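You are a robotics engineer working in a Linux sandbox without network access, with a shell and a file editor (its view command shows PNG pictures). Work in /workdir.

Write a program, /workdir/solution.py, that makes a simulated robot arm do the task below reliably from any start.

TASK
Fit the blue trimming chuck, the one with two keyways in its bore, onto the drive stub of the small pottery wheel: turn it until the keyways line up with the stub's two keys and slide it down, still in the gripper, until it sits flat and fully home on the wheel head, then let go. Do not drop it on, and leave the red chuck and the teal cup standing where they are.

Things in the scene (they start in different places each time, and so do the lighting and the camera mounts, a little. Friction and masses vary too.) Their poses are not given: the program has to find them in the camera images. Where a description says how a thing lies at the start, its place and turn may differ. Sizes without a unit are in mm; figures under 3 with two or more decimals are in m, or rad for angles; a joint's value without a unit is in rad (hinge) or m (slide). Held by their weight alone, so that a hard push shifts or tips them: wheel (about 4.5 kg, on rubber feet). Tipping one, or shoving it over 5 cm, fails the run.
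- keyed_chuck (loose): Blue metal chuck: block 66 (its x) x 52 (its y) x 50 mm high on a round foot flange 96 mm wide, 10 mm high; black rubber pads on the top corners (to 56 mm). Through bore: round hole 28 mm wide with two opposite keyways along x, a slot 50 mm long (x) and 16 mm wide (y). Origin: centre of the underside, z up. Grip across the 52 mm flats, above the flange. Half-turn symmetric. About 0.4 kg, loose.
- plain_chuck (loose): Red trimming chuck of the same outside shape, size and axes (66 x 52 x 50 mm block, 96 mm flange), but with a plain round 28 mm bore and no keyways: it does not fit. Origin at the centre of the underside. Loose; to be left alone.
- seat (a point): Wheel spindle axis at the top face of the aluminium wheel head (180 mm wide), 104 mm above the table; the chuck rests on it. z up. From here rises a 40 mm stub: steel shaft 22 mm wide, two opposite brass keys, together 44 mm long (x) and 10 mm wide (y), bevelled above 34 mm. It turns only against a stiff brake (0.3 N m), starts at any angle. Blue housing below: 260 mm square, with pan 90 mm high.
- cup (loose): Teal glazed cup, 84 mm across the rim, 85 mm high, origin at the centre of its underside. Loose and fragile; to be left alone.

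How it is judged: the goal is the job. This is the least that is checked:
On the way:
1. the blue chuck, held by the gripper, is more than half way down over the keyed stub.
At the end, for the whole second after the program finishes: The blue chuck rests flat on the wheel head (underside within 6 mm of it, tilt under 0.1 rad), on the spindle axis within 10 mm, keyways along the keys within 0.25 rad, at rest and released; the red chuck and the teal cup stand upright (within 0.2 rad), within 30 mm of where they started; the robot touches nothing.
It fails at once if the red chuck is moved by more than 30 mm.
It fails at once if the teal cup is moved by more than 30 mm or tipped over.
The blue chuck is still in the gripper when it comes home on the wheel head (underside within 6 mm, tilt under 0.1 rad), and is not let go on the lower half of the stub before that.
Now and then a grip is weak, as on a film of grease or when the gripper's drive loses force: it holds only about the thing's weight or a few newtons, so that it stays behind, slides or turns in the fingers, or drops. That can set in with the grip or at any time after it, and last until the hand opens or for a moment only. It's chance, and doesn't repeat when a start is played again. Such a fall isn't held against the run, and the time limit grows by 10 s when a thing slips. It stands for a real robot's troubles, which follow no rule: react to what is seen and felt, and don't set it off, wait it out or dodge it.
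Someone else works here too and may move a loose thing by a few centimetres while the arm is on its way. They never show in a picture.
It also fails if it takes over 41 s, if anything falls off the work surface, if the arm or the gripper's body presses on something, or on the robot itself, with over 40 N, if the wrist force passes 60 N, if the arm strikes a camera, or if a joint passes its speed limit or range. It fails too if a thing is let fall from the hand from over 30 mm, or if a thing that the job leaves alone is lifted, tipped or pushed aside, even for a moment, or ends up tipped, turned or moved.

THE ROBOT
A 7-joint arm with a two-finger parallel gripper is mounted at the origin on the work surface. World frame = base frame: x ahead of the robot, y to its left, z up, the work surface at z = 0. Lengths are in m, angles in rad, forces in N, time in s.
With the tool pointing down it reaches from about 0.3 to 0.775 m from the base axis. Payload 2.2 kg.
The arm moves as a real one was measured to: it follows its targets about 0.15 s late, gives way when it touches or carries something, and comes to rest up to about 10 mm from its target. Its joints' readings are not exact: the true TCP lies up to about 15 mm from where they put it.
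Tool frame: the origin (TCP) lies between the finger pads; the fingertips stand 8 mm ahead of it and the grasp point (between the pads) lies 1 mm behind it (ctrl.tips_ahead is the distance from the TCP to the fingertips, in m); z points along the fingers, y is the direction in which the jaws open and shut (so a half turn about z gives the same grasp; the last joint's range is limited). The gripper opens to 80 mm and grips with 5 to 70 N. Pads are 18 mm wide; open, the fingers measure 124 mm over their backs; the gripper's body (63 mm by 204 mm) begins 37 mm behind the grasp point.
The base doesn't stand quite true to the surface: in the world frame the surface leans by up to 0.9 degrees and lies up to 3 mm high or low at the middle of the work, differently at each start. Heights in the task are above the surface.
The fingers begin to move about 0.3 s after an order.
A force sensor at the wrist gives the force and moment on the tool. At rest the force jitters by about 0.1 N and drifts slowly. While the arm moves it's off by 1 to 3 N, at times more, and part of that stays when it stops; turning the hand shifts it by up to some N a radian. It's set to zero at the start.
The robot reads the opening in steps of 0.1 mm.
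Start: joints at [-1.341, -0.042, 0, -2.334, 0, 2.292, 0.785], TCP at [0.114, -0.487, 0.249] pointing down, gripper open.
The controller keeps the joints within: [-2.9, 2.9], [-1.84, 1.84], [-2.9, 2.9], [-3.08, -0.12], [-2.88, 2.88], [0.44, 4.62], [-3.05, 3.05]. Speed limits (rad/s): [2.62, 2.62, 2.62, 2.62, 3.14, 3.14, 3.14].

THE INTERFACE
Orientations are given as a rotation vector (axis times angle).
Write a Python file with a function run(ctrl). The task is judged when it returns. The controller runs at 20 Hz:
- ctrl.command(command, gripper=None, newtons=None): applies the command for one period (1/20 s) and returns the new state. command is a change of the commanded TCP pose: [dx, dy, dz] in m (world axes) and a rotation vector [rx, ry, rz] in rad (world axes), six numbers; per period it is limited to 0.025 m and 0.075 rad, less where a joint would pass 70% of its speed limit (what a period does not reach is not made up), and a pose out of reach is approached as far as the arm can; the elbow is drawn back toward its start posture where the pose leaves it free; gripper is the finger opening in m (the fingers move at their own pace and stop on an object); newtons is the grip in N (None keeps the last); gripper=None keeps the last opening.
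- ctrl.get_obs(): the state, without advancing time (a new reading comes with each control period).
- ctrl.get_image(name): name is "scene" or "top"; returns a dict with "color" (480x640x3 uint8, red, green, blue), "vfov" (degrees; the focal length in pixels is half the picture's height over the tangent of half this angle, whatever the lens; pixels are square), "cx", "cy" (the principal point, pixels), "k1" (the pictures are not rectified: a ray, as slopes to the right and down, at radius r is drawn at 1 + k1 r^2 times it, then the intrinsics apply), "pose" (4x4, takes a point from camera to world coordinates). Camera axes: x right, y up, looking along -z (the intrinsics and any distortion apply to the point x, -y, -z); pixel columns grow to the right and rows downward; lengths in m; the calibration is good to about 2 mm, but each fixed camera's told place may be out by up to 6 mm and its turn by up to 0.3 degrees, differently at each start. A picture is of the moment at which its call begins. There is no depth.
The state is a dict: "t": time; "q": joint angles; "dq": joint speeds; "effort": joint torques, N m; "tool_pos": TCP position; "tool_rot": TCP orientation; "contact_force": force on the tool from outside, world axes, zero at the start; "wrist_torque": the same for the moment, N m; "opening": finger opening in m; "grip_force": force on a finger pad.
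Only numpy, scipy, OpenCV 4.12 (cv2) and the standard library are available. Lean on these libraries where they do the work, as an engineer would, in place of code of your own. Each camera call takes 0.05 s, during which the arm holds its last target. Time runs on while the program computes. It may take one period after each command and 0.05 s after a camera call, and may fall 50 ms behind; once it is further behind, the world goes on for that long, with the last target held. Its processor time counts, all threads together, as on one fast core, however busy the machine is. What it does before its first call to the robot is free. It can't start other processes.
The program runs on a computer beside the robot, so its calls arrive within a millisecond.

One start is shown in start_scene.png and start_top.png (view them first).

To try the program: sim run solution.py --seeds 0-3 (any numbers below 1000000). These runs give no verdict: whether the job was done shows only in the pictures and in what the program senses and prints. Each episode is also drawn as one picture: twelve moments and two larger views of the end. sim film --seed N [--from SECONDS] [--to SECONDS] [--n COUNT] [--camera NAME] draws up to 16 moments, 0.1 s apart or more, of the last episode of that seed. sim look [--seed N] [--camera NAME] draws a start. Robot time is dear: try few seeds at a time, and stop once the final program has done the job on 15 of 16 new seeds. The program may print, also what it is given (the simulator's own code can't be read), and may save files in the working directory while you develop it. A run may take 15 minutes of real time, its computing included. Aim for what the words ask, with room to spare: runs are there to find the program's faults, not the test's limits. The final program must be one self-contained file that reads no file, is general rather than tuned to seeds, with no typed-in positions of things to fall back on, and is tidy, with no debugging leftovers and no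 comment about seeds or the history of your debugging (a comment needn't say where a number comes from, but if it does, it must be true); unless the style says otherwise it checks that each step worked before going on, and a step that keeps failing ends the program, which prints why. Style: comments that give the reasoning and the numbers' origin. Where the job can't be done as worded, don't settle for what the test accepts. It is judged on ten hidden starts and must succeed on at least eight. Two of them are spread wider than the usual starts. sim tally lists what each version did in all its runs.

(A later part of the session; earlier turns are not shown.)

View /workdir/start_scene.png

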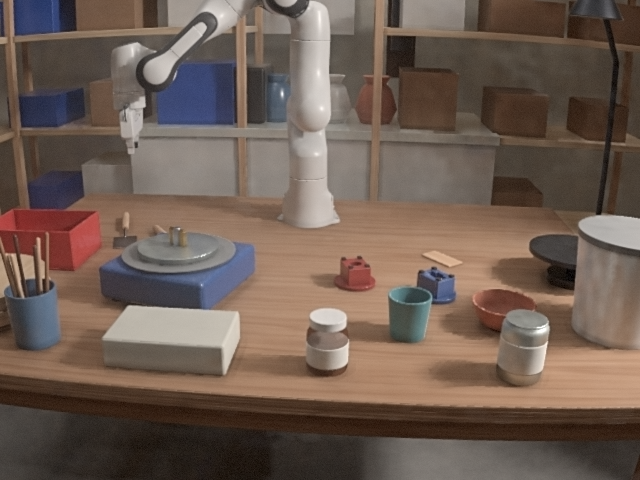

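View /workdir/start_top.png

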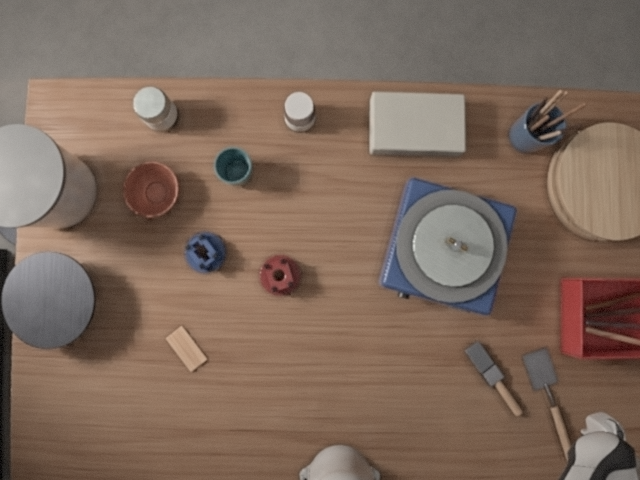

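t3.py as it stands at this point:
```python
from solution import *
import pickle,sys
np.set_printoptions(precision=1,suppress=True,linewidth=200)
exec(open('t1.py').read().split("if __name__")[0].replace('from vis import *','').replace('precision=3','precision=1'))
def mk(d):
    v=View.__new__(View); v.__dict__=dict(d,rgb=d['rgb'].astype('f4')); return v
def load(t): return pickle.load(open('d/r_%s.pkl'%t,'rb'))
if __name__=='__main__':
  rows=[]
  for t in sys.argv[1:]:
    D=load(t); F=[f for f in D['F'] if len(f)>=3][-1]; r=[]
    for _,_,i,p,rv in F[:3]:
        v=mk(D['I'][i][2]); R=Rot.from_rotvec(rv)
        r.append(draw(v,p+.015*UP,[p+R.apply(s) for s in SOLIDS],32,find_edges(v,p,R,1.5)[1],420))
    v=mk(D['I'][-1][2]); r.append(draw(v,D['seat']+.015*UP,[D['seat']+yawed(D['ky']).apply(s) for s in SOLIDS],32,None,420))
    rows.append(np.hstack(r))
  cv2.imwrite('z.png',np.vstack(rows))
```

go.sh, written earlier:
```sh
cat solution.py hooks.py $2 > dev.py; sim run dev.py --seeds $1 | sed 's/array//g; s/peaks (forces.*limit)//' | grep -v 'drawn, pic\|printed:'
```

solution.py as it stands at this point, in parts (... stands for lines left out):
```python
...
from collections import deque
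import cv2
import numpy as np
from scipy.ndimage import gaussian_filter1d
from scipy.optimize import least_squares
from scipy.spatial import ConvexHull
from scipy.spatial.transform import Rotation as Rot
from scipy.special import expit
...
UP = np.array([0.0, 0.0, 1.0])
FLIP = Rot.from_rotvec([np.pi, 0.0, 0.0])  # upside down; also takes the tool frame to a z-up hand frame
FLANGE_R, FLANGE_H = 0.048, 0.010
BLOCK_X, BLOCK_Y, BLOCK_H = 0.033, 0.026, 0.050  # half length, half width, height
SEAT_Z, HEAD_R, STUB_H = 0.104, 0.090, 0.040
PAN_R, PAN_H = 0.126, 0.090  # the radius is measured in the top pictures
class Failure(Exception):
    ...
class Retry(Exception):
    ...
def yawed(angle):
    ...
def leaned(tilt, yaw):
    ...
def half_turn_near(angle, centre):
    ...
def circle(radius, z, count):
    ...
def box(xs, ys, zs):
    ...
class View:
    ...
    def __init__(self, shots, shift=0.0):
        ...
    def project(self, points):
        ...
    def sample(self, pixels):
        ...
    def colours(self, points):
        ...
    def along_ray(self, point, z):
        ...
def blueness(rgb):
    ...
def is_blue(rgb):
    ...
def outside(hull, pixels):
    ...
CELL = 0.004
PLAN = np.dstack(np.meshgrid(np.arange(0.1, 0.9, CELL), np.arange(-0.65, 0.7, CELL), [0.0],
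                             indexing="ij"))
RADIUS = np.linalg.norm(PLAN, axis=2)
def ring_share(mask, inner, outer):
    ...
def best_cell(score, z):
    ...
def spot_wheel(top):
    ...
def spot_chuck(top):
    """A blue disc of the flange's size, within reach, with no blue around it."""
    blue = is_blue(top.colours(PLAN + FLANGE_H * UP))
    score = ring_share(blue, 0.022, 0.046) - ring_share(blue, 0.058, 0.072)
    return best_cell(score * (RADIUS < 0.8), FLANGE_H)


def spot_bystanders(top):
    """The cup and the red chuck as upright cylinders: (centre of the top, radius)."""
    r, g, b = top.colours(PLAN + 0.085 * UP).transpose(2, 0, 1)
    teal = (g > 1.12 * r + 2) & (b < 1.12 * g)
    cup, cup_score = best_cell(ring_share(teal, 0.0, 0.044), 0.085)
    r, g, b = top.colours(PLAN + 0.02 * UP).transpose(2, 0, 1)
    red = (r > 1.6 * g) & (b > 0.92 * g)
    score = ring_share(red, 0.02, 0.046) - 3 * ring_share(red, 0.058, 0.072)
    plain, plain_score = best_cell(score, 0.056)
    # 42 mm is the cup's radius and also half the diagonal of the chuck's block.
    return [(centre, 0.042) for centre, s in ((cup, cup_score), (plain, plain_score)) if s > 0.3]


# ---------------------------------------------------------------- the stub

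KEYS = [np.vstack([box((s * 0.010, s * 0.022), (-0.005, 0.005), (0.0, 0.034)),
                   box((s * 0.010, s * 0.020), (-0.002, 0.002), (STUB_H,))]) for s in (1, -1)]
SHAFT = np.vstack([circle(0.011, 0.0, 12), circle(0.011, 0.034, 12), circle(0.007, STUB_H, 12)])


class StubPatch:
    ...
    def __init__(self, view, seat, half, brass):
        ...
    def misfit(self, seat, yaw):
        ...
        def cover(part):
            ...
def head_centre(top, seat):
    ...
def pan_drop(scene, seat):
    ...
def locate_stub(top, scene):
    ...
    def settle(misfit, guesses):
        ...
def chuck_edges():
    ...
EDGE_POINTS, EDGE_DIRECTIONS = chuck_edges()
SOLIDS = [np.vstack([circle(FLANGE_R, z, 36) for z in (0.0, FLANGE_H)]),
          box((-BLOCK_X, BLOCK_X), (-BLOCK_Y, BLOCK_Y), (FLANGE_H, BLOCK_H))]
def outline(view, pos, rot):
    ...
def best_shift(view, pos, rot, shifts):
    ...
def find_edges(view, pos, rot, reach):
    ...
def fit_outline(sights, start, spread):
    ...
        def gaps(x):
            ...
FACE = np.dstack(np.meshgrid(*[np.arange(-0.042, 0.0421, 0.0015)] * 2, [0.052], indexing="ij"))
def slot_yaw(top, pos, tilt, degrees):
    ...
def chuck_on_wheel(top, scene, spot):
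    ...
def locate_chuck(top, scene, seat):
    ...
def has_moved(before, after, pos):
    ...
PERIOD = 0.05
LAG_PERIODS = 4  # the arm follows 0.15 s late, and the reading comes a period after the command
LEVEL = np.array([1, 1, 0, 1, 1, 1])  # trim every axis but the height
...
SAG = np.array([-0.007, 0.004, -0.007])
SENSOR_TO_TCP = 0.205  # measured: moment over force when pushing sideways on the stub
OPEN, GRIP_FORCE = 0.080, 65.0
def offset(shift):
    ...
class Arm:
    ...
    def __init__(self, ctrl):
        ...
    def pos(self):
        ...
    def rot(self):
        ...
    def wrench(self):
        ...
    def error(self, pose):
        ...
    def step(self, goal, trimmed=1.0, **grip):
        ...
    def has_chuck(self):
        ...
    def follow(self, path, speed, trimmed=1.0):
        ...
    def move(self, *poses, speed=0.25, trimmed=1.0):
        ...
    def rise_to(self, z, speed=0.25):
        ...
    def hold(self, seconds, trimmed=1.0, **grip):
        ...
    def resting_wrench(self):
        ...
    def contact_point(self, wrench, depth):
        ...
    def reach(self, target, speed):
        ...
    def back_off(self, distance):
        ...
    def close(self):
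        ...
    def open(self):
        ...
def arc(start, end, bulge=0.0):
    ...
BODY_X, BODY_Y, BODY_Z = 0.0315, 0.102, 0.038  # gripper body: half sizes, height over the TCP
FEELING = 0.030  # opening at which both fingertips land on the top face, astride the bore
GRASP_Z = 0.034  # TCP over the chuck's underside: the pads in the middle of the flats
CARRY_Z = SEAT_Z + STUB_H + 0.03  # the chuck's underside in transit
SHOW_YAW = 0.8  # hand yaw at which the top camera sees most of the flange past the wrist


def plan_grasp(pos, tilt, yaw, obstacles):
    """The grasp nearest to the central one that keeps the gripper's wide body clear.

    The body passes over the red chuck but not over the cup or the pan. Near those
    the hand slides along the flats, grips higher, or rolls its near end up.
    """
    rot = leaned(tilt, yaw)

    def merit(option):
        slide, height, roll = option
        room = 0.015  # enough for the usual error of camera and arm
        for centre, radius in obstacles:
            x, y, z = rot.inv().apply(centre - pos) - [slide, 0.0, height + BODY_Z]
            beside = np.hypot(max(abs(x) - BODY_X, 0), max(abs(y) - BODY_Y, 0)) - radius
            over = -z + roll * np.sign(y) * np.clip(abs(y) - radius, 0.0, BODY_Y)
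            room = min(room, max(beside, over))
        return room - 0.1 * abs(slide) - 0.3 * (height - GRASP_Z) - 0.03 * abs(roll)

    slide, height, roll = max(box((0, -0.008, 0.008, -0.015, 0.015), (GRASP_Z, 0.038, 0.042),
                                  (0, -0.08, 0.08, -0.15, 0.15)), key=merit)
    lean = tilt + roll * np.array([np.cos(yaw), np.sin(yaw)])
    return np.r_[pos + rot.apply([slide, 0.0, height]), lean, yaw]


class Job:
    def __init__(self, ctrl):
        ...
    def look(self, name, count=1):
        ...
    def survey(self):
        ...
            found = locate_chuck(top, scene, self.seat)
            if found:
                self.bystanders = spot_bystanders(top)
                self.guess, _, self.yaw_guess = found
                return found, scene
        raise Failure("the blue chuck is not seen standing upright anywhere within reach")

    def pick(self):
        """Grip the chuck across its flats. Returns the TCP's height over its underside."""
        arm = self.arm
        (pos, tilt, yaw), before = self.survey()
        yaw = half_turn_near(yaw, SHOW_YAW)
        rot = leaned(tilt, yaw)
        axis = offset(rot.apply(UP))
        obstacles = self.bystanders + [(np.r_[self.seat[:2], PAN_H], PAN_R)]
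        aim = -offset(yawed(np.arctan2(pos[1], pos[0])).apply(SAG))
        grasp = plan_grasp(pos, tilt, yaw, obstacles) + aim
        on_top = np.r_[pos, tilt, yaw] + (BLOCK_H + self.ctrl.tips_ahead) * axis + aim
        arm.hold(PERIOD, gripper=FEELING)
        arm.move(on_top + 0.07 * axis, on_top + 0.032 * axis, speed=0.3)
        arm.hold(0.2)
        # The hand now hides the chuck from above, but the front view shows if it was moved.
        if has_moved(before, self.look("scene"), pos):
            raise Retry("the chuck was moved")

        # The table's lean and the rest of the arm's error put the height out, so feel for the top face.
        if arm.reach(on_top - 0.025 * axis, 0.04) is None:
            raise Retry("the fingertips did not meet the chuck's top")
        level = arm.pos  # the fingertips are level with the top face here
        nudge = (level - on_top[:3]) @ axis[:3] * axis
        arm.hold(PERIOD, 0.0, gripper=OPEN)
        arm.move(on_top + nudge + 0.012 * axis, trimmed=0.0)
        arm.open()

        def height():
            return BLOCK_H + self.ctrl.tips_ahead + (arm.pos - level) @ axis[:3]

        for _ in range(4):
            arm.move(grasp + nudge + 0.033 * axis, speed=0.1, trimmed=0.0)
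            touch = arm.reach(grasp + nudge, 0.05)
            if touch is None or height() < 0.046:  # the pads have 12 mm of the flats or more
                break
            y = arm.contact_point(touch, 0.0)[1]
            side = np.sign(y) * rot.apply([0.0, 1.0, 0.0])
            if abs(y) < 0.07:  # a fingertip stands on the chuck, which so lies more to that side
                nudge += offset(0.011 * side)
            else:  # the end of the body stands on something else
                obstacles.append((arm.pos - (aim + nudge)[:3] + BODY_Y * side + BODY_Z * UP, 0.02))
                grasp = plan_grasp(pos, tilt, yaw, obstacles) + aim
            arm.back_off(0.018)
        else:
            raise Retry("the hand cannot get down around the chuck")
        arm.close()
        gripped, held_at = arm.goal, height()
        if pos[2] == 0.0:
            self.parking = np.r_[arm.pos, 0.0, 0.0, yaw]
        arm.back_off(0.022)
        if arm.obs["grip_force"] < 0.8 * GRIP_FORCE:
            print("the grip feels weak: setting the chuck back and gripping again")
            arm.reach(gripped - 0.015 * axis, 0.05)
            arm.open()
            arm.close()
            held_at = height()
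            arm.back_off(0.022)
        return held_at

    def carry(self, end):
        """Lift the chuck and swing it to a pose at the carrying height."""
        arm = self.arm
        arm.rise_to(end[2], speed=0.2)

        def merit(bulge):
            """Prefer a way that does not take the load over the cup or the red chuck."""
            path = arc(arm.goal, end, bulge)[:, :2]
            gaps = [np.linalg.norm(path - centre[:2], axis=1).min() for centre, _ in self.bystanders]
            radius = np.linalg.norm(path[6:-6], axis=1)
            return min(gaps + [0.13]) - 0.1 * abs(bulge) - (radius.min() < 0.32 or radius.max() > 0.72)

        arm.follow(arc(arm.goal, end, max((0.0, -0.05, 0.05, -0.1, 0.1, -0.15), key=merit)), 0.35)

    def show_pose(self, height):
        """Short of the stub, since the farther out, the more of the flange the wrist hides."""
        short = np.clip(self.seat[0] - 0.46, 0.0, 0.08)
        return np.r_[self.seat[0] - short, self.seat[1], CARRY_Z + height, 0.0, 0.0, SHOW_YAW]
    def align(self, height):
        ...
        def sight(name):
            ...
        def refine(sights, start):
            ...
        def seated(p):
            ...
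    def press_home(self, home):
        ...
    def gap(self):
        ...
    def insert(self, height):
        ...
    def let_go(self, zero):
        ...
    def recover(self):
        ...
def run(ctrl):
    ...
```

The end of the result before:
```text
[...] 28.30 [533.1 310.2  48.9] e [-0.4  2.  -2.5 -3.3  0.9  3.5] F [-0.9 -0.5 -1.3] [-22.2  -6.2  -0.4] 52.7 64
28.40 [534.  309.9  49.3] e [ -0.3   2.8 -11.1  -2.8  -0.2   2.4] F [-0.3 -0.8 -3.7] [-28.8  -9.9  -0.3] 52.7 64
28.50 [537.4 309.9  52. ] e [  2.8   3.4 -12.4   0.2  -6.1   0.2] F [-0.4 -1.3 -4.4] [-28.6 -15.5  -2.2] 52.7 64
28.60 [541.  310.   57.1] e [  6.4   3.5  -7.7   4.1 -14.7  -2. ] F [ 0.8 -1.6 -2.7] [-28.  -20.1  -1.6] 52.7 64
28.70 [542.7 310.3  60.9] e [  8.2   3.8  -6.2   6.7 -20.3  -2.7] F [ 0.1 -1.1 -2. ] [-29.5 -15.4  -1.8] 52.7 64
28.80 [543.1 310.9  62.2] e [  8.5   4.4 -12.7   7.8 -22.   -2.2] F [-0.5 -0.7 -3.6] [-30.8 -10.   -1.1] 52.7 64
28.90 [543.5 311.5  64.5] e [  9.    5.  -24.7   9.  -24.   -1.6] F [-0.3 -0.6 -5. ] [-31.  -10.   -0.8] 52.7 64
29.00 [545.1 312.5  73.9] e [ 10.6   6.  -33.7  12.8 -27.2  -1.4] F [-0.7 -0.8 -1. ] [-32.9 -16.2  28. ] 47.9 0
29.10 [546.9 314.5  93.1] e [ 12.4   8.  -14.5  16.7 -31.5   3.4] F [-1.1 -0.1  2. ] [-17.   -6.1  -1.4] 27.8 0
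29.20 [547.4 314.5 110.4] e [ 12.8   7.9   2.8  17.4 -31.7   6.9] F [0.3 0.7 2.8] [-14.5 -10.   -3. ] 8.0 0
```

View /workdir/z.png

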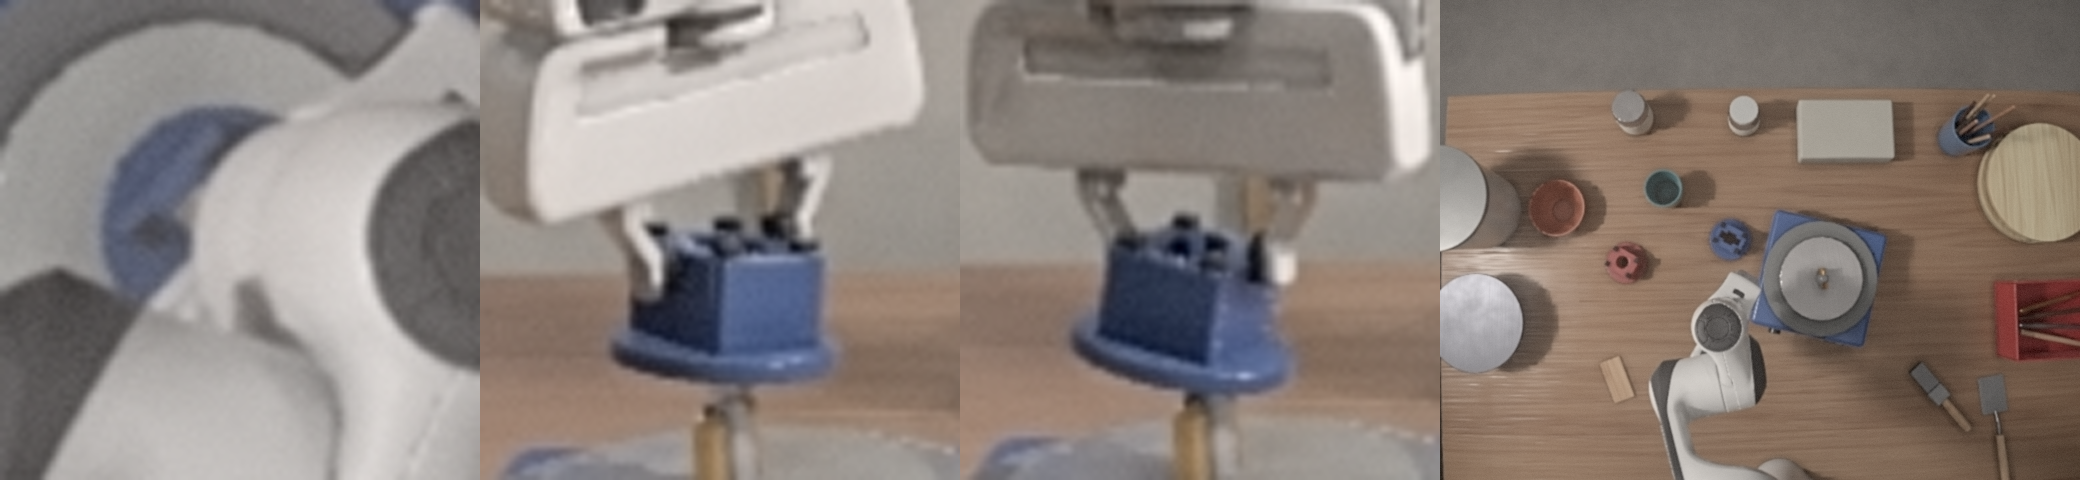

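```bash
cd /workdir; python3 - <<'E'
s=open('solution.py').read()
def rep(a,b):
    global s
    assert s.count(a)==1,(s.count(a),a); s=s.replace(a,b)
def between(a,b,new):
    global s
    i=s.index(a); j=s.index(b,i) if b else len(s); s=s[:i]+new+s[j:]
between("def spot_bystanders","# ---------------------------------------------------------------- the stub",'''def spot_bystanders(top):
    """The cup and the red chuck as upright cylinders: (centre of the top, radius)."""
    r, g, b = top.colours(PLAN + 0.085 * UP).transpose(2, 0, 1)
    teal = (g > 1.04 * r + 1) & (b < g + 0.6 * (g - r)) & (b > r)
    r, g, b = top.colours(PLAN + 0.02 * UP).transpose(2, 0, 1)
    red = (r > 1.3 * g) & (g - b < 0.12 * (r - g))  # wood and terracotta have less blue
    found = [best_cell((ring_share(mask, 0.016, 0.044) - 2 * ring_share(mask, 0.06, 0.075)) * (RADIUS < 0.88), z)
             for mask, z in ((teal, 0.085), (red, 0.056))]
    # 42 mm is the cup's radius and also half the diagonal of the chuck's block.
    return [(centre, 0.042) for centre, score in found if score > 0.3]


''')
between("def plan_grasp","class Job",'''def body_room(pos, rot, obstacles, slide=0.0, height=GRASP_Z, roll=0.0):
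    """The gap between the gripper's wide body and the obstacles, when it grips a chuck at `pos`."""
    room = 0.012  # more is of no use: this covers the usual error of camera and arm
    for centre, radius in obstacles:
        x, y, z = rot.inv().apply(centre - pos) - [slide, 0.0, height + BODY_Z]
        beside = np.hypot(max(abs(x) - BODY_X, 0), max(abs(y) - BODY_Y, 0)) - radius
        over = -z + roll * np.sign(y) * np.clip(abs(y) - radius, 0.0, BODY_Y)
        room = min(room, max(beside, over))
    return room


def plan_grasp(pos, tilt, yaw, obstacles):
    """The grasp nearest to the central one that keeps the gripper's body clear.

    The body passes over the red chuck but not over the cup or the pan. Near those
    the hand slides along the flats, grips higher, or rolls its near end up.
    """
    rot = leaned(tilt, yaw)
    options = box((0, -0.008, 0.008, -0.015, 0.015), (GRASP_Z, 0.040), (0, -0.16, 0.16))
    slide, height, roll = max(options, key=lambda o: body_room(pos, rot, obstacles, *o)
                              - np.abs(o - [0.0, GRASP_Z, 0.0]) @ [0.1, 0.3, 0.03])
    lean = tilt + roll * np.array([np.cos(yaw), np.sin(yaw)])
    return np.r_[pos + rot.apply([slide, 0.0, height]), lean, yaw]


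def way_out(pos, rot, obstacles):
    """A short slide along the table to where the chuck can be gripped level."""
    def merit(shift):
        gap = min(np.linalg.norm((centre - pos - shift)[:2]) - radius for centre, radius in obstacles)
        return min(body_room(pos + shift, rot, obstacles), gap - FLANGE_R - 0.01) + 0.01 * gap

    return max(circle(0.035, 0.0, 16), key=merit)


''')
between("    def pick(self)","    def carry(",'''    def pick(self):
        """Grip the chuck across its flats and lift it. Returns the TCP's height over its underside."""
        arm = self.arm
        (pos, tilt, yaw), before = self.survey()
        yaw = half_turn_near(yaw, SHOW_YAW)
        rot = leaned(tilt, yaw)
        axis = offset(rot.apply(UP))
        obstacles = self.bystanders + [(np.r_[self.seat[:2], PAN_H], PAN_R)]
        tips_on_top = BLOCK_H + self.ctrl.tips_ahead
        aim = -offset(yawed(np.arctan2(pos[1], pos[0])).apply(SAG))
        on_top = np.r_[pos, tilt, yaw] + tips_on_top * axis + aim
        arm.hold(PERIOD, gripper=FEELING)
        arm.move(on_top + 0.07 * axis, on_top + 0.032 * axis, speed=0.3)
        arm.hold(0.2)
        # The hand now hides the chuck from above, but the front view shows if it was moved.
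        if has_moved(before, self.look("scene"), pos):
            raise Retry("the chuck was moved")

        # The table's lean and the rest of the arm's error put the height out, so feel for the top.
        if arm.reach(on_top - 0.025 * axis, 0.04) is None:
            raise Retry("the fingertips did not meet the chuck's top")
        touched = arm.pos
        rise = (touched - on_top[:3]) @ axis[:3]
        aim += rise * axis
        arm.hold(PERIOD, 0.0, gripper=OPEN)
        arm.move(on_top + (rise + 0.012) * axis, trimmed=0.0)
        arm.open()

        def height():
            return tips_on_top + (arm.pos - touched) @ axis[:3]

        for _ in range(4):
            grasp = plan_grasp(pos, tilt, yaw, obstacles) + aim
            arm.move(grasp + 0.033 * axis, speed=0.1, trimmed=0.0)
            touch = arm.reach(grasp, 0.05)
            if touch is None or height() < 0.046:  # the pads have 12 mm of the flats or more
                break
            y = arm.contact_point(touch, 0.0)[1]
            side = np.sign(y) * rot.apply([0.0, 1.0, 0.0])
            if abs(y) < 0.07:  # a fingertip stands on the chuck, which so lies more to that side
                aim += offset(0.011 * side)
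            else:  # the end of the body stands on something else
                obstacles.append((arm.pos - aim[:3] + BODY_Y * side + BODY_Z * UP, 0.02))
            arm.back_off(0.018)
        else:
            raise Retry("the hand cannot get down around the chuck")
        arm.close()

        if not np.allclose(grasp[3:5], tilt):
            # A rolled hand holds by the pads' edges only: enough to slide the chuck, not to carry it.
            shift = offset(way_out(pos, rot, obstacles))
            arm.move(arm.goal + shift, speed=0.07, trimmed=0.0)
            arm.hold(0.2, 0.0)
            arm.open()
            arm.move(np.r_[arm.goal[:3], tilt, yaw], trimmed=0.0)
            arm.reach(np.r_[pos, tilt, yaw] + GRASP_Z * axis + aim + shift, 0.05)
            arm.close()

        gripped, held_at = arm.goal, height()
        if pos[2] == 0.0:
            self.parking = np.r_[arm.pos, 0.0, 0.0, yaw]
        arm.back_off(0.022)
        if arm.obs["grip_force"] < 0.8 * GRIP_FORCE:
            print("the grip feels weak: setting the chuck back and gripping again")
            arm.reach(gripped - 0.015 * axis, 0.05)
            arm.open()
            arm.close()
            held_at = height()
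            arm.back_off(0.022)
        return held_at

''')
open('solution.py','w').write(s)
E
cat > t15.py <<'E'
from t3 import *
import glob,solution as S
bc=S.best_cell; R=[]
S.best_cell=lambda *a:(R.append(bc(*a)),R[-1])[1]
for f in sorted(glob.glob('d/r_*')):
    D=load(f[4:-4]); R.clear(); S.spot_bystanders(mk(D['I'][2][2])); print(f,[(r[0][:2]*1e3,round(float(r[1]),2)) for r in R])
E
python3 t15.py | sed s/array//g; sh go.sh 20 inj3.py
```

```text
d/r_383_281.pkl [(([712., 266.]), 0.85), (([496., 378.]), 0.91)]
d/r_397_322.pkl [(([736., 266.]), 0.9), (([412., 370.]), 0.78)]
d/r_428_174.pkl [(([708., 246.]), 0.87), (([544., 366.]), 0.96)]
d/r_437_121.pkl [(([696., 226.]), 0.89), (([524., 102.]), 0.98)]
d/r_446_145.pkl [(([684., 282.]), 0.9), (([404., 178.]), 0.99)]
d/r_454_212.pkl [(([676., 234.]), 0.78), (([468., 362.]), 0.77)]
d/r_469_221.pkl [(([740., 250.]), 0.85), (([440., 202.]), 0.97)]
d/r_474_337.pkl [(([684., 230.]), 0.82), (([512., 154.]), 0.84)]
d/r_475_169.pkl [(([748., 234.]), 0.87), (([512., 142.]), 0.73)]
d/r_476_233.pkl [(([728., 262.]), 0.91), (([580., 362.]), 0.95)]
d/r_488_300.pkl [(([684., 242.]), 0.85), (([500., 214.]), 0.98)]
d/r_492_88.pkl [(([696., 254.]), 0.77), (([536., 358.]), 0.52)]
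d/r_509_266.pkl [(([752., 234.]), 0.84), (([568., 142.]), 0.97)]
d/r_519_191.pkl [(([676., 266.]), 0.87), (([484., 174.]), 0.99)]
d/r_526_190.pkl [(([696., 266.]), 0.87), (([484., 146.]), 0.92)]
d/r_535_142.pkl [(([672., 230.]), 0.89), (([504., 158.]), 0.97)]
d/r_537_286.pkl [(([748., 182.]), 0.85), (([528., 402.]), 0.95)]
d/r_546_73.pkl [(([736., 254.]), 0.89), (([540., 146.]), 0.99)]
d/r_567_248.pkl [(([760., 258.]), 0.84), (([548., 390.]), 0.73)]
d/r_568_284.pkl [(([760., 194.]), 0.9), (([536., 362.]), 0.48)]
d/r_572_200.pkl [(([704., 270.]), 0.88), (([584., 166.]), 0.98)]
d/r_576_250.pkl [(([724., 290.]), 0.85), (([548., 370.]), 0.87)]
d/r_591_288.pkl [(([696., 234.]), 0.88), (([500., 402.]), 0.99)]
seed 20: ran (25.4 s)
  : {'wrist_N': 11.6, 'joint_speed': 0.4}; upsets: ['keyed_chuck was moved 26 mm at 2.4 s']
      0.2 __init__ (([ 446.7, -145.1,  104. ]), -0.27, ([ 0.4, -5.6,  0.2]))
      3.2 survey (([520. , 311.5,   0. ]), ([0., 0.]), 0.56, [([684., 282.,  85.]), ([404., 178.,  56.])])
      6.2 reach ((([-2.2, -1.6,  7.4]), ([  2.1, -16.8])), ([  0.1,   0.1, -12.2,  -2.4,   1. ,   1.6]), ([527.9, 311.6,  63.2]))
    plan [  0.    0.   40.  135.7  84.8   0. ]
      8.2 reach (None, ([  1.5,   3.8, -13.7,   3.6,  -6.3,  -2.1]), ([526.2, 308.6,  54.1]))
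     11.3 reach (None, ([  3.7,  -7. ,  -2.9, -45.3, -32.7, -14.4]), ([510.5, 351.7,  43.3]))
     12.6 pick 38.6
     17.9 align (([-1.5, -1. , -6.3, -0.8,  0. ]), [27, 45, 50])
     21.6 press_home (([ 450.1, -144.5,  151.7]), ([-2.4,  0.9, 12.3]), ([-2.3, 43.6]))
     21.6 gap [0. 0.]
     24.1 gap [-2.  0.]
    done: the chuck is home on the wheel head
    log 446_145
1 run
```

```bash
cd /workdir; python3 - <<'E'
s=open('solution.py').read()
a="            arm.move(np.r_[arm.goal[:3], tilt, yaw], trimmed=0.0)\n"
s=s.replace(a,a+"            arm.hold(0.25, 0.0)\n")
open('solution.py','w').write(s)
from solution import *
p=np.array([.586,.108,0])
for yaw in (0,.3,.6,1.08):
    ob=[(np.array([.696,.254,.085]),.042),(np.array([.536,.358,.056]),.042),(np.array([.492,-.088,.09]),.126)]
    y=-.45+yaw; print(np.round(plan_grasp(p,np.zeros(2),y,ob)-np.r_[p,0,0,y],3),body_room(p,yawed(y),ob),w:=way_out(p,yawed(y),ob),body_room(p+w,yawed(y),ob))
E
cat -n solution.py | sed -n '1,140p;330,800p'; awk 'length>115' solution.py
```

```text
[ 0.     0.     0.04  -0.144  0.07   0.   ] -0.010625607732419676 [-0.01339392  0.03233578  0.        ] 0.012
[ 0.     0.     0.04  -0.158  0.024  0.   ] -0.01537739232987538 [2.1431319e-18 3.5000000e-02 0.0000000e+00] 0.012
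[0.015 0.002 0.034 0.    0.    0.   ] -0.006509044422610022 [-0.01339392  0.03233578  0.        ] 0.012
[0.    0.    0.034 0.    0.    0.   ] 0.012 [-0.01339392  0.03233578  0.        ] 0.012
     1	"""Fit the blue keyed chuck onto the pottery wheel's drive stub.
     2	
     3	The bore clears the stub by 3 mm, while the cameras and the arm may each be out
     4	by 10 to 15 mm. So the held chuck is measured against the stub in the same two
     5	cameras, where those errors cancel, and only the last centimetres rely on the
     6	joint readings. Every descent is watched by the wrist force sensor.
     7	
     8	Units are m, rad, N and s. Sizes of things are the task's unless marked otherwise.
     9	"""
    10	from collections import deque
    11	
    12	import cv2
    13	import numpy as np
    14	from scipy.ndimage import gaussian_filter1d
    15	from scipy.optimize import least_squares
    16	from scipy.spatial import ConvexHull
    17	from scipy.spatial.transform import Rotation as Rot
    18	from scipy.special import expit
    19	
    20	cv2.setNumThreads(1)
    21	
    22	UP = np.array([0.0, 0.0, 1.0])
    23	FLIP = Rot.from_rotvec([np.pi, 0.0, 0.0])  # upside down; also takes the tool frame to a z-up hand frame
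    24	FLANGE_R, FLANGE_H = 0.048, 0.010
    25	BLOCK_X, BLOCK_Y, BLOCK_H = 0.033, 0.026, 0.050  # half length, half width, height
    26	SEAT_Z, HEAD_R, STUB_H = 0.104, 0.090, 0.040
    27	PAN_R, PAN_H = 0.126, 0.090  # the radius is measured in the top pictures
    28	
    29	
    30	class Failure(Exception):
    31	    """The job cannot go on."""
    32	
    33	
    34	class Retry(Exception):
    35	    """A step did not work, but a fresh look and a fresh grip may mend it."""
    36	
    37	
    38	def yawed(angle):
    39	    return Rot.from_rotvec(angle * UP)
    40	
    41	
    42	def leaned(tilt, yaw):
    43	    """Turn about the vertical, then lean by the rotation vector (x, y) `tilt`."""
    44	    return Rot.from_rotvec([*tilt, 0.0]) * yawed(yaw)
    45	
    46	
    47	def half_turn_near(angle, centre):
    48	    """The chuck, the stub and the jaws are all the same after a half turn."""
    49	    return centre + (angle - centre + np.pi / 2) % np.pi - np.pi / 2
    50	
    51	
    52	def circle(radius, z, count):
    53	    a = np.linspace(0, 2 * np.pi, count, endpoint=False)
    54	    return np.column_stack([radius * np.cos(a), radius * np.sin(a), np.full(count, z)])
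    55	
    56	
    57	def box(xs, ys, zs):
    58	    return np.array([(x, y, z) for x in xs for y in ys for z in zs])
    59	
    60	
    61	# ---------------------------------------------------------------- cameras
    62	
    63	class View:
    64	    """A picture (the mean of a few, against noise) with its camera model."""
    65	
    66	    def __init__(self, shots, shift=0.0):
    67	        shot = shots[0]
    68	        self.rgb = np.mean([s["color"] for s in shots], axis=0, dtype=np.float32)
    69	        self.focal = 0.5 * self.rgb.shape[0] / np.tan(np.radians(shot["vfov"]) / 2)
    70	        self.centre = np.array([shot["cx"], shot["cy"]])
    71	        self.k1 = shot["k1"]
    72	        self.axes = shot["pose"][:3, :3] * [1, -1, -1]  # right, down, ahead
    73	        self.eye = shot["pose"][:3, 3] + shift
    74	
    75	    def project(self, points):
    76	        local = (points - self.eye) @ self.axes
    77	        ray = local[..., :2] / local[..., 2:]
    78	        return self.centre + self.focal * ray * (1 + self.k1 * (ray ** 2).sum(-1, keepdims=True))
    79	
    80	    def sample(self, pixels):
    81	        return cv2.remap(self.rgb, pixels.astype(np.float32), None, cv2.INTER_LINEAR,
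    82	                         borderMode=cv2.BORDER_REPLICATE)
    83	
    84	    def colours(self, points):
    85	        return self.sample(self.project(points))
    86	
    87	    def along_ray(self, point, z):
    88	        """The point at height z that is drawn where `point` is."""
    89	        return point + (point - self.eye) * (z - point[2]) / (point[2] - self.eye[2])
    90	
    91	
    92	def blueness(rgb):
    93	    """About 0.3 on the blue paint, 0 on grey and -0.25 on the wood, lit or shaded."""
    94	    return (rgb[..., 2] - rgb[..., 0]) / (rgb[..., 2] + rgb[..., 0] + 10)
    95	
    96	
    97	def is_blue(rgb):
    98	    return (blueness(rgb) > 0.06) & (rgb[..., 2] > 1.1 * rgb[..., 1])
    99	
   100	
   101	def outside(hull, pixels):
   102	    """Distance of pixels beyond a convex outline, negative inside it."""
   103	    return (pixels @ hull.equations[:, :2].T + hull.equations[:, 2]).max(-1)
   104	
   105	
   106	# ---------------------------------------------------------------- rough places
   107	
   108	CELL = 0.004
   109	PLAN = np.dstack(np.meshgrid(np.arange(0.1, 0.9, CELL), np.arange(-0.65, 0.7, CELL), [0.0],
   110	                             indexing="ij"))
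   111	RADIUS = np.linalg.norm(PLAN, axis=2)
   112	
   113	
   114	def ring_share(mask, inner, outer):
   115	    """For each cell of the plan, the share of a ring around it that the mask covers."""
   116	    steps = np.arange(-int(outer / CELL), int(outer / CELL) + 1) * CELL
   117	    r = np.hypot(*np.meshgrid(steps, steps))
   118	    ring = ((r >= inner) & (r < outer)).astype(np.float32)
   119	    return cv2.filter2D(mask.astype(np.float32), -1, ring / ring.sum(),
   120	                        borderType=cv2.BORDER_CONSTANT)
   121	
   122	
   123	def best_cell(score, z):
   124	    cell = np.unravel_index(score.argmax(), score.shape)
   125	    return PLAN[cell] + z * UP, score[cell]
   126	
   127	
   128	def spot_wheel(top):
   129	    """A grey disc (the pan) with the blue housing showing around it."""
   130	    rgb = top.colours(PLAN + PAN_H * UP)
   131	    grey = np.ptp(rgb, axis=2) < 0.25 * rgb.max(axis=2)
   132	    return best_cell(ring_share(grey, 0.03, 0.11) * ring_share(is_blue(rgb), 0.12, 0.16), PAN_H)
   133	
   134	
   135	def spot_chuck(top):
   136	    """A blue disc of the flange's size, within reach, with no blue around it."""
   137	    blue = is_blue(top.colours(PLAN + FLANGE_H * UP))
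   138	    score = ring_share(blue, 0.022, 0.046) - ring_share(blue, 0.058, 0.072)
   139	    return best_cell(score * (RADIUS < 0.8), FLANGE_H)
   140	
   330	    v = np.abs(y * np.cos(yaws) - x * np.sin(yaws))
   331	    face = (u < BLOCK_X) & (v < BLOCK_Y)
   332	    # The pads' size and place are read off the pictures.
   333	    dark = ((u < 0.025) & (v < 0.008)) | (np.hypot(u, v) < 0.014) | (np.hypot(u - 0.027, v - 0.020) < 0.006)
   334	    scores = [np.corrcoef(blue[f], ~d[f])[0, 1] for f, d in zip(face, dark)]
   335	    return yaws[np.argmax(scores), 0], max(scores)
   336	
   337	
   338	def chuck_on_wheel(top, scene, spot):
   339	    """A chuck that has slipped onto the wheel may lie at any height and lean on the stub."""
   340	    near = box(np.arange(-0.02, 0.021, 0.004), np.arange(-0.02, 0.021, 0.004), (0.0,))
   341	    tilts = np.vstack([circle(lean, 0.0, count) for lean, count in ((0.0, 1), (0.3, 6), (0.6, 8))])
   342	    guesses = []
   343	    for tilt in tilts[:, :2]:
   344	        pos, rot = top.along_ray(spot, SEAT_Z + 0.01), leaned(tilt, 0.0)
   345	        pos = pos + best_shift(top, pos, rot, near)[0]
   346	        yaw, match = slot_yaw(top, pos, tilt, 10)
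   347	        rises = np.array([top.along_ray(pos, z) - pos for z in np.arange(0.0, 0.16, 0.003)])
   348	        rise, seen = best_shift(scene, pos, leaned(tilt, yaw), rises)
   349	        guesses.append((match + 2 * seen, np.r_[pos + rise, tilt, yaw]))
   350	    fits = []
   351	    for _, start in sorted(guesses, key=lambda guess: -guess[0])[:3]:
   352	        sights = [(view, lambda p: (p[:3], leaned(p[3:5], p[5]))) for view in (top, scene)]
   353	        fits.append(fit_outline(sights, start, np.array([0.01, 0.01, 0.01, 0.2, 0.2, 0.1])))
   354	    best = max(fits, key=lambda fit: sum(fit[1]))[0]
   355	    # A lean this small is within the fit's error, and the pads forgive it.
   356	    return best[:3], best[3:5] * (np.linalg.norm(best[3:5]) > 0.1)
   357	
   358	
   359	def locate_chuck(top, scene, seat):
   360	    """The loose chuck's (position, tilt, yaw), or None if its top face is not in view."""
   361	    spot, score = spot_chuck(top)
   362	    if score < 0.4:
   363	        return None
   364	    if np.linalg.norm((top.along_ray(spot, SEAT_Z) - seat)[:2]) < 0.15:
   365	        pos, tilt = chuck_on_wheel(top, scene, spot)
   366	    else:
   367	        pos, tilt = spot - FLANGE_H * UP, np.zeros(2)
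   368	        rot = yawed(slot_yaw(top, pos, tilt, 6)[0])
   369	        pos[:2], _ = fit_outline([(top, lambda p: (np.r_[p, 0.0], rot))], pos[:2], 0.01)
   370	    yaw, match = slot_yaw(top, pos, tilt, 2)
   371	    if match < 0.45:  # a level top face scores about 0.8, a steeply leaning one 0.55
   372	        return None
   373	    if match < 0.7:  # the underside, with the same bore, scores about 0.6
   374	        near = box((0.0,), *[np.arange(-0.012, 0.013, 0.002)] * 2)
   375	        upright = best_shift(scene, pos, leaned(tilt, yaw), near)[1]
   376	        if best_shift(scene, top.along_ray(spot, pos[2] + 0.056), yawed(yaw) * FLIP, near)[1] > upright:
   377	            return None
   378	    return pos, tilt, yaw
   379	
   380	
   381	def has_moved(before, after, pos):
   382	    """Whether the blue thing at `pos` has shifted by a pixel between two pictures."""
   383	    centre = tuple(np.round(before.project(pos + 0.025 * UP)))
   384	    patch, area = (cv2.getRectSubPix(np.clip(blueness(view.rgb), -0.1, 0.2), size, centre)
   385	                   for view, size in ((before, (53, 37)), (after, (101, 57))))
   386	    _, match, _, corner = cv2.minMaxLoc(cv2.matchTemplate(area, patch, cv2.TM_CCOEFF_NORMED))
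   387	    return corner != (24, 10) or match < 0.85
   388	
   389	
   390	# ---------------------------------------------------------------- the arm
   391	
   392	PERIOD = 0.05
   393	LAG_PERIODS = 4  # the arm follows 0.15 s late, and the reading comes a period after the command
   394	LEVEL = np.array([1, 1, 0, 1, 1, 1])  # trim every axis but the height
   395	# Mean of true less read TCP position over the table (outward, anticlockwise, up), measured
   396	# by touch and from where the chuck hung in the fingers. It scatters by about 3 mm.
   397	SAG = np.array([-0.007, 0.004, -0.007])
   398	SENSOR_TO_TCP = 0.205  # measured: moment over force when pushing sideways on the stub
   399	OPEN, GRIP_FORCE = 0.080, 65.0
   400	
   401	
   402	def offset(shift):
   403	    """A change of pose that only shifts."""
   404	    return np.r_[shift, 0.0, 0.0, 0.0]
   405	
   406	
   407	class Arm:
   408	    """Moves the TCP through poses [x, y, z, tilt about x, tilt about y, yaw].
   409	
   410	    Friction and load leave the arm several mm and 0.02 rad off its command, so
   411	    whenever it goes slowly an integrator trims the command by the error read back.
   412	    """
   413	
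   414	    def __init__(self, ctrl):
   415	        self.ctrl = ctrl
   416	        self.obs = ctrl.get_obs()
   417	        self.goal = np.r_[self.pos, 0.0, 0.0, self.rot.as_rotvec()[2]]
   418	        self.sent = self.pos, self.rot
   419	        self.trim = np.zeros(6)
   420	        self.past = deque([self.goal] * (LAG_PERIODS + 1), maxlen=LAG_PERIODS + 1)
   421	        self.holding = False
   422	        self.lost_at = None
   423	
   424	    @property
   425	    def pos(self):
   426	        return np.array(self.obs["tool_pos"])
   427	
   428	    @property
   429	    def rot(self):
   430	        return Rot.from_rotvec(self.obs["tool_rot"]) * FLIP
   431	
   432	    @property
   433	    def wrench(self):
   434	        return np.r_[self.obs["contact_force"], self.obs["wrist_torque"]]
   435	
   436	    def error(self, pose):
   437	        return np.r_[pose[:3] - self.pos, (leaned(pose[3:5], pose[5]) * self.rot.inv()).as_rotvec()]
   438	
   439	    def step(self, goal, trimmed=1.0, **grip):
   440	        """One period. `trimmed` masks the axes on which the integrator may work."""
   441	        self.goal = np.array(goal)
   442	        pos = self.goal[:3] + self.trim[:3]
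   443	        rot = Rot.from_rotvec(self.trim[3:]) * leaned(self.goal[3:5], self.goal[5])
   444	        self.obs = self.ctrl.command(np.r_[pos - self.sent[0], (rot * self.sent[1].inv()).as_rotvec()], **grip)
   445	        self.sent = pos, rot
   446	        self.past.append(self.goal)
   447	        pace = np.abs(self.goal - self.past[0]) / (LAG_PERIODS * PERIOD)
   448	        if pace[:3].max() < 0.07 and pace[3:].max() < 0.2:
   449	            self.trim += 0.15 * np.multiply(trimmed, self.error(self.past[0]))
   450	        if self.holding and not self.has_chuck():
   451	            self.holding, self.lost_at = False, self.pos
   452	            raise Retry("the chuck slipped out of the fingers")
   453	
   454	    def has_chuck(self):
   455	        return abs(self.obs["opening"] - 2 * BLOCK_Y) < 0.004
   456	
   457	    def follow(self, path, speed, trimmed=1.0):
   458	        """Run along a row of poses, easing in and out, inside the controller's rate limits."""
   459	        legs = np.diff(path, axis=0)
   460	        swing = np.diff([np.arctan2(pose[1], pose[0]) for pose in path])
   461	        # Seconds per leg. The limits are 1.5 rad/s for the hand, 1.8 for the base and 2.2 for the wrist.
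   462	        cost = np.max([np.linalg.norm(legs[:, :3], axis=1) / speed, np.linalg.norm(legs[:, 3:], axis=1) / 1.3,
   463	                       np.abs(swing) / 1.4, np.abs(legs[:, 5] - swing) / 1.8], axis=0)
   464	        clock = np.r_[0.0, np.cumsum(cost + 1e-6)]
   465	        cruise = int(clock[-1] / PERIOD) + 1
   466	        rate = np.convolve(np.ones(cruise), np.hanning(min(cruise, 8) + 4))
   467	        for t in clock[-1] * np.cumsum(rate)[1:-1] / rate.sum():
   468	            self.step([np.interp(t, clock, column) for column in np.transpose(path)], trimmed)
   469	
   470	    def move(self, *poses, speed=0.25, trimmed=1.0):
   471	        self.follow([self.goal, *poses], speed, trimmed)
   472	
   473	    def rise_to(self, z, speed=0.25):
   474	        if z > self.goal[2]:
   475	            self.move(np.r_[self.goal[:2], z, self.goal[3:]], speed=speed, trimmed=0.0)
   476	
   477	    def hold(self, seconds, trimmed=1.0, **grip):
   478	        for _ in range(round(seconds / PERIOD)):
   479	            self.step(self.goal, trimmed, **grip)
   480	
   481	    def resting_wrench(self):
   482	        """The sensor's offset changes with every move, so it is read anew before each descent."""
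   483	        readings = []
   484	        for _ in range(3):
   485	            self.step(self.goal, 0.0)
   486	            readings.append(self.wrench)
< truncated lines 302-349 >
   535	
   536	
   537	def arc(start, end, bulge=0.0):
   538	    """Poses from start to end that swing round the base instead of cutting in towards it."""
   539	    s = np.linspace(0, 1, 25)
   540	    path = start + s[:, None] * (end - start)
   541	    radius, bearing = (np.interp(s, [0, 1], [f(p[1], p[0]) for p in (start, end)])
   542	                       for f in (np.hypot, np.arctan2))
   543	    radius += bulge * np.sin(np.pi * s)
   544	    path[:, 0], path[:, 1] = radius * np.cos(bearing), radius * np.sin(bearing)
   545	    return path
   546	
   547	
   548	# ---------------------------------------------------------------- the job
   549	
   550	BODY_X, BODY_Y, BODY_Z = 0.0315, 0.102, 0.038  # gripper body: half sizes, height over the TCP
   551	FEELING = 0.030  # opening at which both fingertips land on the top face, astride the bore
   552	GRASP_Z = 0.034  # TCP over the chuck's underside: the pads in the middle of the flats
   553	CARRY_Z = SEAT_Z + STUB_H + 0.03  # the chuck's underside in transit
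   554	SHOW_YAW = 0.8  # hand yaw at which the top camera sees most of the flange past the wrist
   555	
   556	
   557	def body_room(pos, rot, obstacles, slide=0.0, height=GRASP_Z, roll=0.0):
   558	    """The gap between the gripper's wide body and the obstacles, when it grips a chuck at `pos`."""
   559	    room = 0.012  # more is of no use: this covers the usual error of camera and arm
   560	    for centre, radius in obstacles:
   561	        x, y, z = rot.inv().apply(centre - pos) - [slide, 0.0, height + BODY_Z]
   562	        beside = np.hypot(max(abs(x) - BODY_X, 0), max(abs(y) - BODY_Y, 0)) - radius
   563	        over = -z + roll * np.sign(y) * np.clip(abs(y) - radius, 0.0, BODY_Y)
   564	        room = min(room, max(beside, over))
   565	    return room
   566	
   567	
   568	def plan_grasp(pos, tilt, yaw, obstacles):
   569	    """The grasp nearest to the central one that keeps the gripper's body clear.
   570	
   571	    The body passes over the red chuck but not over the cup or the pan. Near those
   572	    the hand slides along the flats, grips higher, or rolls its near end up.
   573	    """
   574	    rot = leaned(tilt, yaw)
   575	    options = box((0, -0.008, 0.008, -0.015, 0.015), (GRASP_Z, 0.040), (0, -0.16, 0.16))
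   576	    slide, height, roll = max(options, key=lambda o: body_room(pos, rot, obstacles, *o)
   577	                              - np.abs(o - [0.0, GRASP_Z, 0.0]) @ [0.1, 0.3, 0.03])
   578	    lean = tilt + roll * np.array([np.cos(yaw), np.sin(yaw)])
   579	    return np.r_[pos + rot.apply([slide, 0.0, height]), lean, yaw]
   580	
   581	
   582	def way_out(pos, rot, obstacles):
   583	    """A short slide along the table to where the chuck can be gripped level."""
   584	    def merit(shift):
   585	        gap = min(np.linalg.norm((centre - pos - shift)[:2]) - radius for centre, radius in obstacles)
   586	        return min(body_room(pos + shift, rot, obstacles), gap - FLANGE_R - 0.01) + 0.01 * gap
   587	
   588	    return max(circle(0.035, 0.0, 16), key=merit)
   589	
   590	
   591	class Job:
   592	    def __init__(self, ctrl):
   593	        self.ctrl = ctrl
   594	        self.arm = Arm(ctrl)
   595	        self.scene_shift = 0.0
   596	        top, scene = self.look("top", 2), self.look("scene", 2)
   597	        self.seat, key_yaw, self.scene_shift = locate_stub(top, scene)
   598	        # Within a quarter turn of 0.2, a slide in the fingers shows sideways in the front view.
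   599	        self.key_yaw = half_turn_near(key_yaw, 0.2)
   600	        self.bystanders = spot_bystanders(top)
   601	        spot, score = spot_chuck(top)
   602	        if score < 0.4:
   603	            raise Failure("the blue chuck is not in the top picture")
   604	        self.guess = spot - FLANGE_H * UP
   605	        self.yaw_guess = slot_yaw(top, self.guess, (0, 0), 6)[0]
   606	        self.parking = None  # the hand's pose when it last gripped the chuck on the table
   607	
   608	    def look(self, name, count=1):
   609	        shots = [self.ctrl.get_image(name) for _ in range(count)]
   610	        return View(shots, self.scene_shift if name == "scene" else 0.0)
   611	
   612	    def survey(self):
   613	        """Stand just behind the chuck, out of the top camera's way, and measure it."""
   614	        arm = self.arm
   615	        for back in (0.17, 0.32):
   616	            x, y = max(self.guess[0] - back, 0.1), self.guess[1]
   617	            y = np.copysign(max(abs(y), np.sqrt(max(0.33 ** 2 - x ** 2, 0.0))), y)  # within reach
   618	            z = max(0.19, self.guess[2] + 0.13)
   619	            yaw = half_turn_near(self.yaw_guess, SHOW_YAW)
   620	            arm.follow(arc(arm.goal, np.r_[x, y, z, 0.0, 0.0, yaw]), 0.42)
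   621	            arm.hold(0.15)
   622	            top, scene = self.look("top"), self.look("scene")
   623	            found = locate_chuck(top, scene, self.seat)
   624	            if found:
   625	                self.bystanders = spot_bystanders(top)
   626	                self.guess, _, self.yaw_guess = found
   627	                return found, scene
   628	        raise Failure("the blue chuck is not seen standing upright anywhere within reach")
   629	
   630	    def pick(self):
   631	        """Grip the chuck across its flats and lift it. Returns the TCP's height over its underside."""
   632	        arm = self.arm
   633	        (pos, tilt, yaw), before = self.survey()
   634	        yaw = half_turn_near(yaw, SHOW_YAW)
   635	        rot = leaned(tilt, yaw)
   636	        axis = offset(rot.apply(UP))
   637	        obstacles = self.bystanders + [(np.r_[self.seat[:2], PAN_H], PAN_R)]
   638	        tips_on_top = BLOCK_H + self.ctrl.tips_ahead
   639	        aim = -offset(yawed(np.arctan2(pos[1], pos[0])).apply(SAG))
   640	        on_top = np.r_[pos, tilt, yaw] + tips_on_top * axis + aim
   641	        arm.hold(PERIOD, gripper=FEELING)
   642	        arm.move(on_top + 0.07 * axis, on_top + 0.032 * axis, speed=0.3)
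   643	        arm.hold(0.2)
   644	        # The hand now hides the chuck from above, but the front view shows if it was moved.
   645	        if has_moved(before, self.look("scene"), pos):
   646	            raise Retry("the chuck was moved")
   647	
   648	        # The table's lean and the rest of the arm's error put the height out, so feel for the top.
   649	        if arm.reach(on_top - 0.025 * axis, 0.04) is None:
   650	            raise Retry("the fingertips did not meet the chuck's top")
   651	        touched = arm.pos
   652	        rise = (touched - on_top[:3]) @ axis[:3]
   653	        aim += rise * axis
   654	        arm.hold(PERIOD, 0.0, gripper=OPEN)
   655	        arm.move(on_top + (rise + 0.012) * axis, trimmed=0.0)
   656	        arm.open()
   657	
   658	        def height():
   659	            return tips_on_top + (arm.pos - touched) @ axis[:3]
   660	
   661	        for _ in range(4):
   662	            grasp = plan_grasp(pos, tilt, yaw, obstacles) + aim
   663	            arm.move(grasp + 0.033 * axis, speed=0.1, trimmed=0.0)
   664	            touch = arm.reach(grasp, 0.05)
   665	            if touch is None or height() < 0.046:  # the pads have 12 mm of the flats or more
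   666	                break
   667	            y = arm.contact_point(touch, 0.0)[1]
   668	            side = np.sign(y) * rot.apply([0.0, 1.0, 0.0])
   669	            if abs(y) < 0.07:  # a fingertip stands on the chuck, which so lies more to that side
   670	                aim += offset(0.011 * side)
   671	            else:  # the end of the body stands on something else
   672	                obstacles.append((arm.pos - aim[:3] + BODY_Y * side + BODY_Z * UP, 0.02))
   673	            arm.back_off(0.018)
   674	        else:
   675	            raise Retry("the hand cannot get down around the chuck")
   676	        arm.close()
   677	
   678	        if not np.allclose(grasp[3:5], tilt):
   679	            # A rolled hand holds by the pads' edges only: enough to slide the chuck, not to carry it.
   680	            shift = offset(way_out(pos, rot, obstacles))
   681	            arm.move(arm.goal + shift, speed=0.07, trimmed=0.0)
   682	            arm.hold(0.2, 0.0)
   683	            arm.open()
   684	            arm.move(np.r_[arm.goal[:3], tilt, yaw], trimmed=0.0)
   685	            arm.hold(0.25, 0.0)
   686	            arm.reach(np.r_[pos, tilt, yaw] + GRASP_Z * axis + aim + shift, 0.05)
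   687	            arm.close()
   688	
   689	        gripped, held_at = arm.goal, height()
   690	        if pos[2] == 0.0:
   691	            self.parking = np.r_[arm.pos, 0.0, 0.0, yaw]
   692	        arm.back_off(0.022)
   693	        if arm.obs["grip_force"] < 0.8 * GRIP_FORCE:
   694	            print("the grip feels weak: setting the chuck back and gripping again")
   695	            arm.reach(gripped - 0.015 * axis, 0.05)
   696	            arm.open()
   697	            arm.close()
   698	            held_at = height()
   699	            arm.back_off(0.022)
   700	        return held_at
   701	
   702	    def carry(self, end):
   703	        """Lift the chuck and swing it to a pose at the carrying height."""
   704	        arm = self.arm
   705	        arm.rise_to(end[2], speed=0.2)
   706	
   707	        def merit(bulge):
   708	            """Prefer a way that does not take the load over the cup or the red chuck."""
   709	            path = arc(arm.goal, end, bulge)[:, :2]
   710	            gaps = [np.linalg.norm(path - centre[:2], axis=1).min() for centre, _ in self.bystanders]
   711	            radius = np.linalg.norm(path[6:-6], axis=1)
   712	            return min(gaps + [0.13]) - 0.1 * abs(bulge) - (radius.min() < 0.32 or radius.max() > 0.72)
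   713	
   714	        arm.follow(arc(arm.goal, end, max((0.0, -0.05, 0.05, -0.1, 0.1, -0.15), key=merit)), 0.35)
   715	
   716	    def show_pose(self, height):
   717	        """Short of the stub, since the farther out, the more of the flange the wrist hides."""
   718	        short = np.clip(self.seat[0] - 0.46, 0.0, 0.08)
   719	        return np.r_[self.seat[0] - short, self.seat[1], CARRY_Z + height, 0.0, 0.0, SHOW_YAW]
   720	
   721	    def align(self, height):
   722	        """Measure the held chuck at two hand yaws. Returns the hand pose that seats it.
   723	
   724	        The unknowns are the arm's error in the cameras' frame (3), the chuck's slide along
   725	        the pads and its pitch between them; the flats fix its yaw and roll in the hand.
   726	        """
   727	        arm = self.arm
   728	
   729	        def sight(name):
   730	            arm.hold(PERIOD, 0.0)
   731	            tcp, hand = arm.pos, arm.rot
   732	            return self.look(name), lambda p: (tcp + p[:3] + hand.apply([p[3], 0.0, -height]),
   733	                                               hand * Rot.from_rotvec([0.0, p[4], 0.0]))
   734	
   735	        def refine(sights, start):
   736	            """Pitch is measured to about 0.05 rad only, so it is believed only beyond 0.1."""
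   737	            fit, counts = fit_outline(sights, start, np.array([0.01, 0.01, 0.01, 0.01, 0.1]))
   738	            if abs(fit[4]) < 0.1:
   739	                fit, counts = fit_outline(sights, fit * [1, 1, 1, 1, 0], np.array([0.01] * 4 + [0.0]))
   740	            # A good fit has 10 or more points from above and 35 or more from the front.
   741	            if counts[0] < 4 or min(counts[1:]) < 22 or abs(fit[4]) > 0.3:
   742	                raise Retry("the chuck has shifted too far in the fingers")
   743	            return fit
   744	
   745	        def seated(p):
   746	            yaw = self.key_yaw
   747	            tilt = -p[4] * np.array([-np.sin(yaw), np.cos(yaw)])
   748	            return np.r_[self.seat - p[:3] - leaned(tilt, yaw).apply([p[3], 0.0, -height]), tilt, yaw]
   749	
   750	        arm.hold(0.3)
   751	        top, front = sight("top"), sight("scene")
   752	        # A coarse search across the front view, then along its line of sight from above.
   753	        steps = np.arange(-0.036, 0.0361, 0.002)
   754	        ray = self.seat + 0.06 * UP - front[0].eye
   755	        fit = np.zeros(5)
   756	        fit[:3] += best_shift(front[0], *front[1](fit), box((0.0,), steps, steps))[0]
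   757	        fit[:3] += best_shift(top[0], *top[1](fit), np.outer(steps, ray / np.linalg.norm(ray)))[0]
   758	        fit = refine([top, front], fit)
   759	
   760	        arm.move(seated(fit) + offset((STUB_H + 0.022) * UP), speed=0.15)
   761	        arm.hold(0.3, LEVEL)
   762	        turned = sight("scene")
   763	        # A slide along the pads looked like arm error so far; the turn tells them apart.
   764	        first, second = (yawed(yaw).apply([1.0, 0.0, 0.0]) for yaw in (SHOW_YAW, self.key_yaw))
   765	        change = second - first
   766	        if abs(change[1]) > 0.15:
   767	            shift = best_shift(turned[0], *turned[1](fit), np.outer(steps / 1.5, change))[0]
   768	            fit[:4] += shift @ change / (change @ change) * np.r_[-first, 1.0]
   769	        self.slide = fit[3]
   770	        return seated(refine([top, front, turned], fit))
   771	
   772	    def press_home(self, home):
   773	        """Slide down over the stub until stopped by 12 N. Returns that wrench."""
   774	        arm = self.arm
   775	        zero = arm.resting_wrench()
   776	        arm.goal = np.r_[home[:2], arm.goal[2], home[3:]]
   777	        patience = 30
   778	        while arm.goal[2] > home[2] - 0.05:
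   779	            left = arm.pos[2] - home[2]
   780	            touch = arm.wrench - zero
   781	            if touch[2] > 12.0:
   782	                return zero, touch
   783	            speed = 0.02 if left > STUB_H - 0.008 or left < 0.009 else 0.035
   784	            # Joint friction shifts the hand as the descent begins: let the trim catch up first.
   785	            off = np.linalg.norm(arm.error(home)[:2])
   786	            if STUB_H + 0.003 < left < STUB_H + 0.012 and off > 0.0012 and patience:
   787	                speed, patience = 0.0, patience - 1
   788	            # Once the stub is touching, give way to it (0.2 mm a period per N) rather than hold the line.
   789	            push = np.sign(touch[:2]) * np.maximum(np.abs(touch[:2]) - 1.5, 0.0)
   790	            free = np.linalg.norm(touch[:3]) < 2.0
   791	            arm.step(arm.goal + offset(np.r_[0.0002 * push, -speed * PERIOD]), LEVEL * free)
   792	        raise Retry("the chuck met nothing where the wheel head should be")
   793	
   794	    def gap(self):
   795	        """How far the front view shows the chuck from its seat: (sideways, up)."""
   796	        shifts = box((0.0,), np.arange(-0.03, 0.031, 0.002), np.arange(-0.01, 0.06, 0.002))
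   797	        shift, seen = best_shift(self.look("scene"), self.seat, yawed(self.key_yaw), shifts)
   798	        return shift[1:] if seen > 0.06 else np.full(2, np.inf)
   799	
   800	    def insert(self, height):
```

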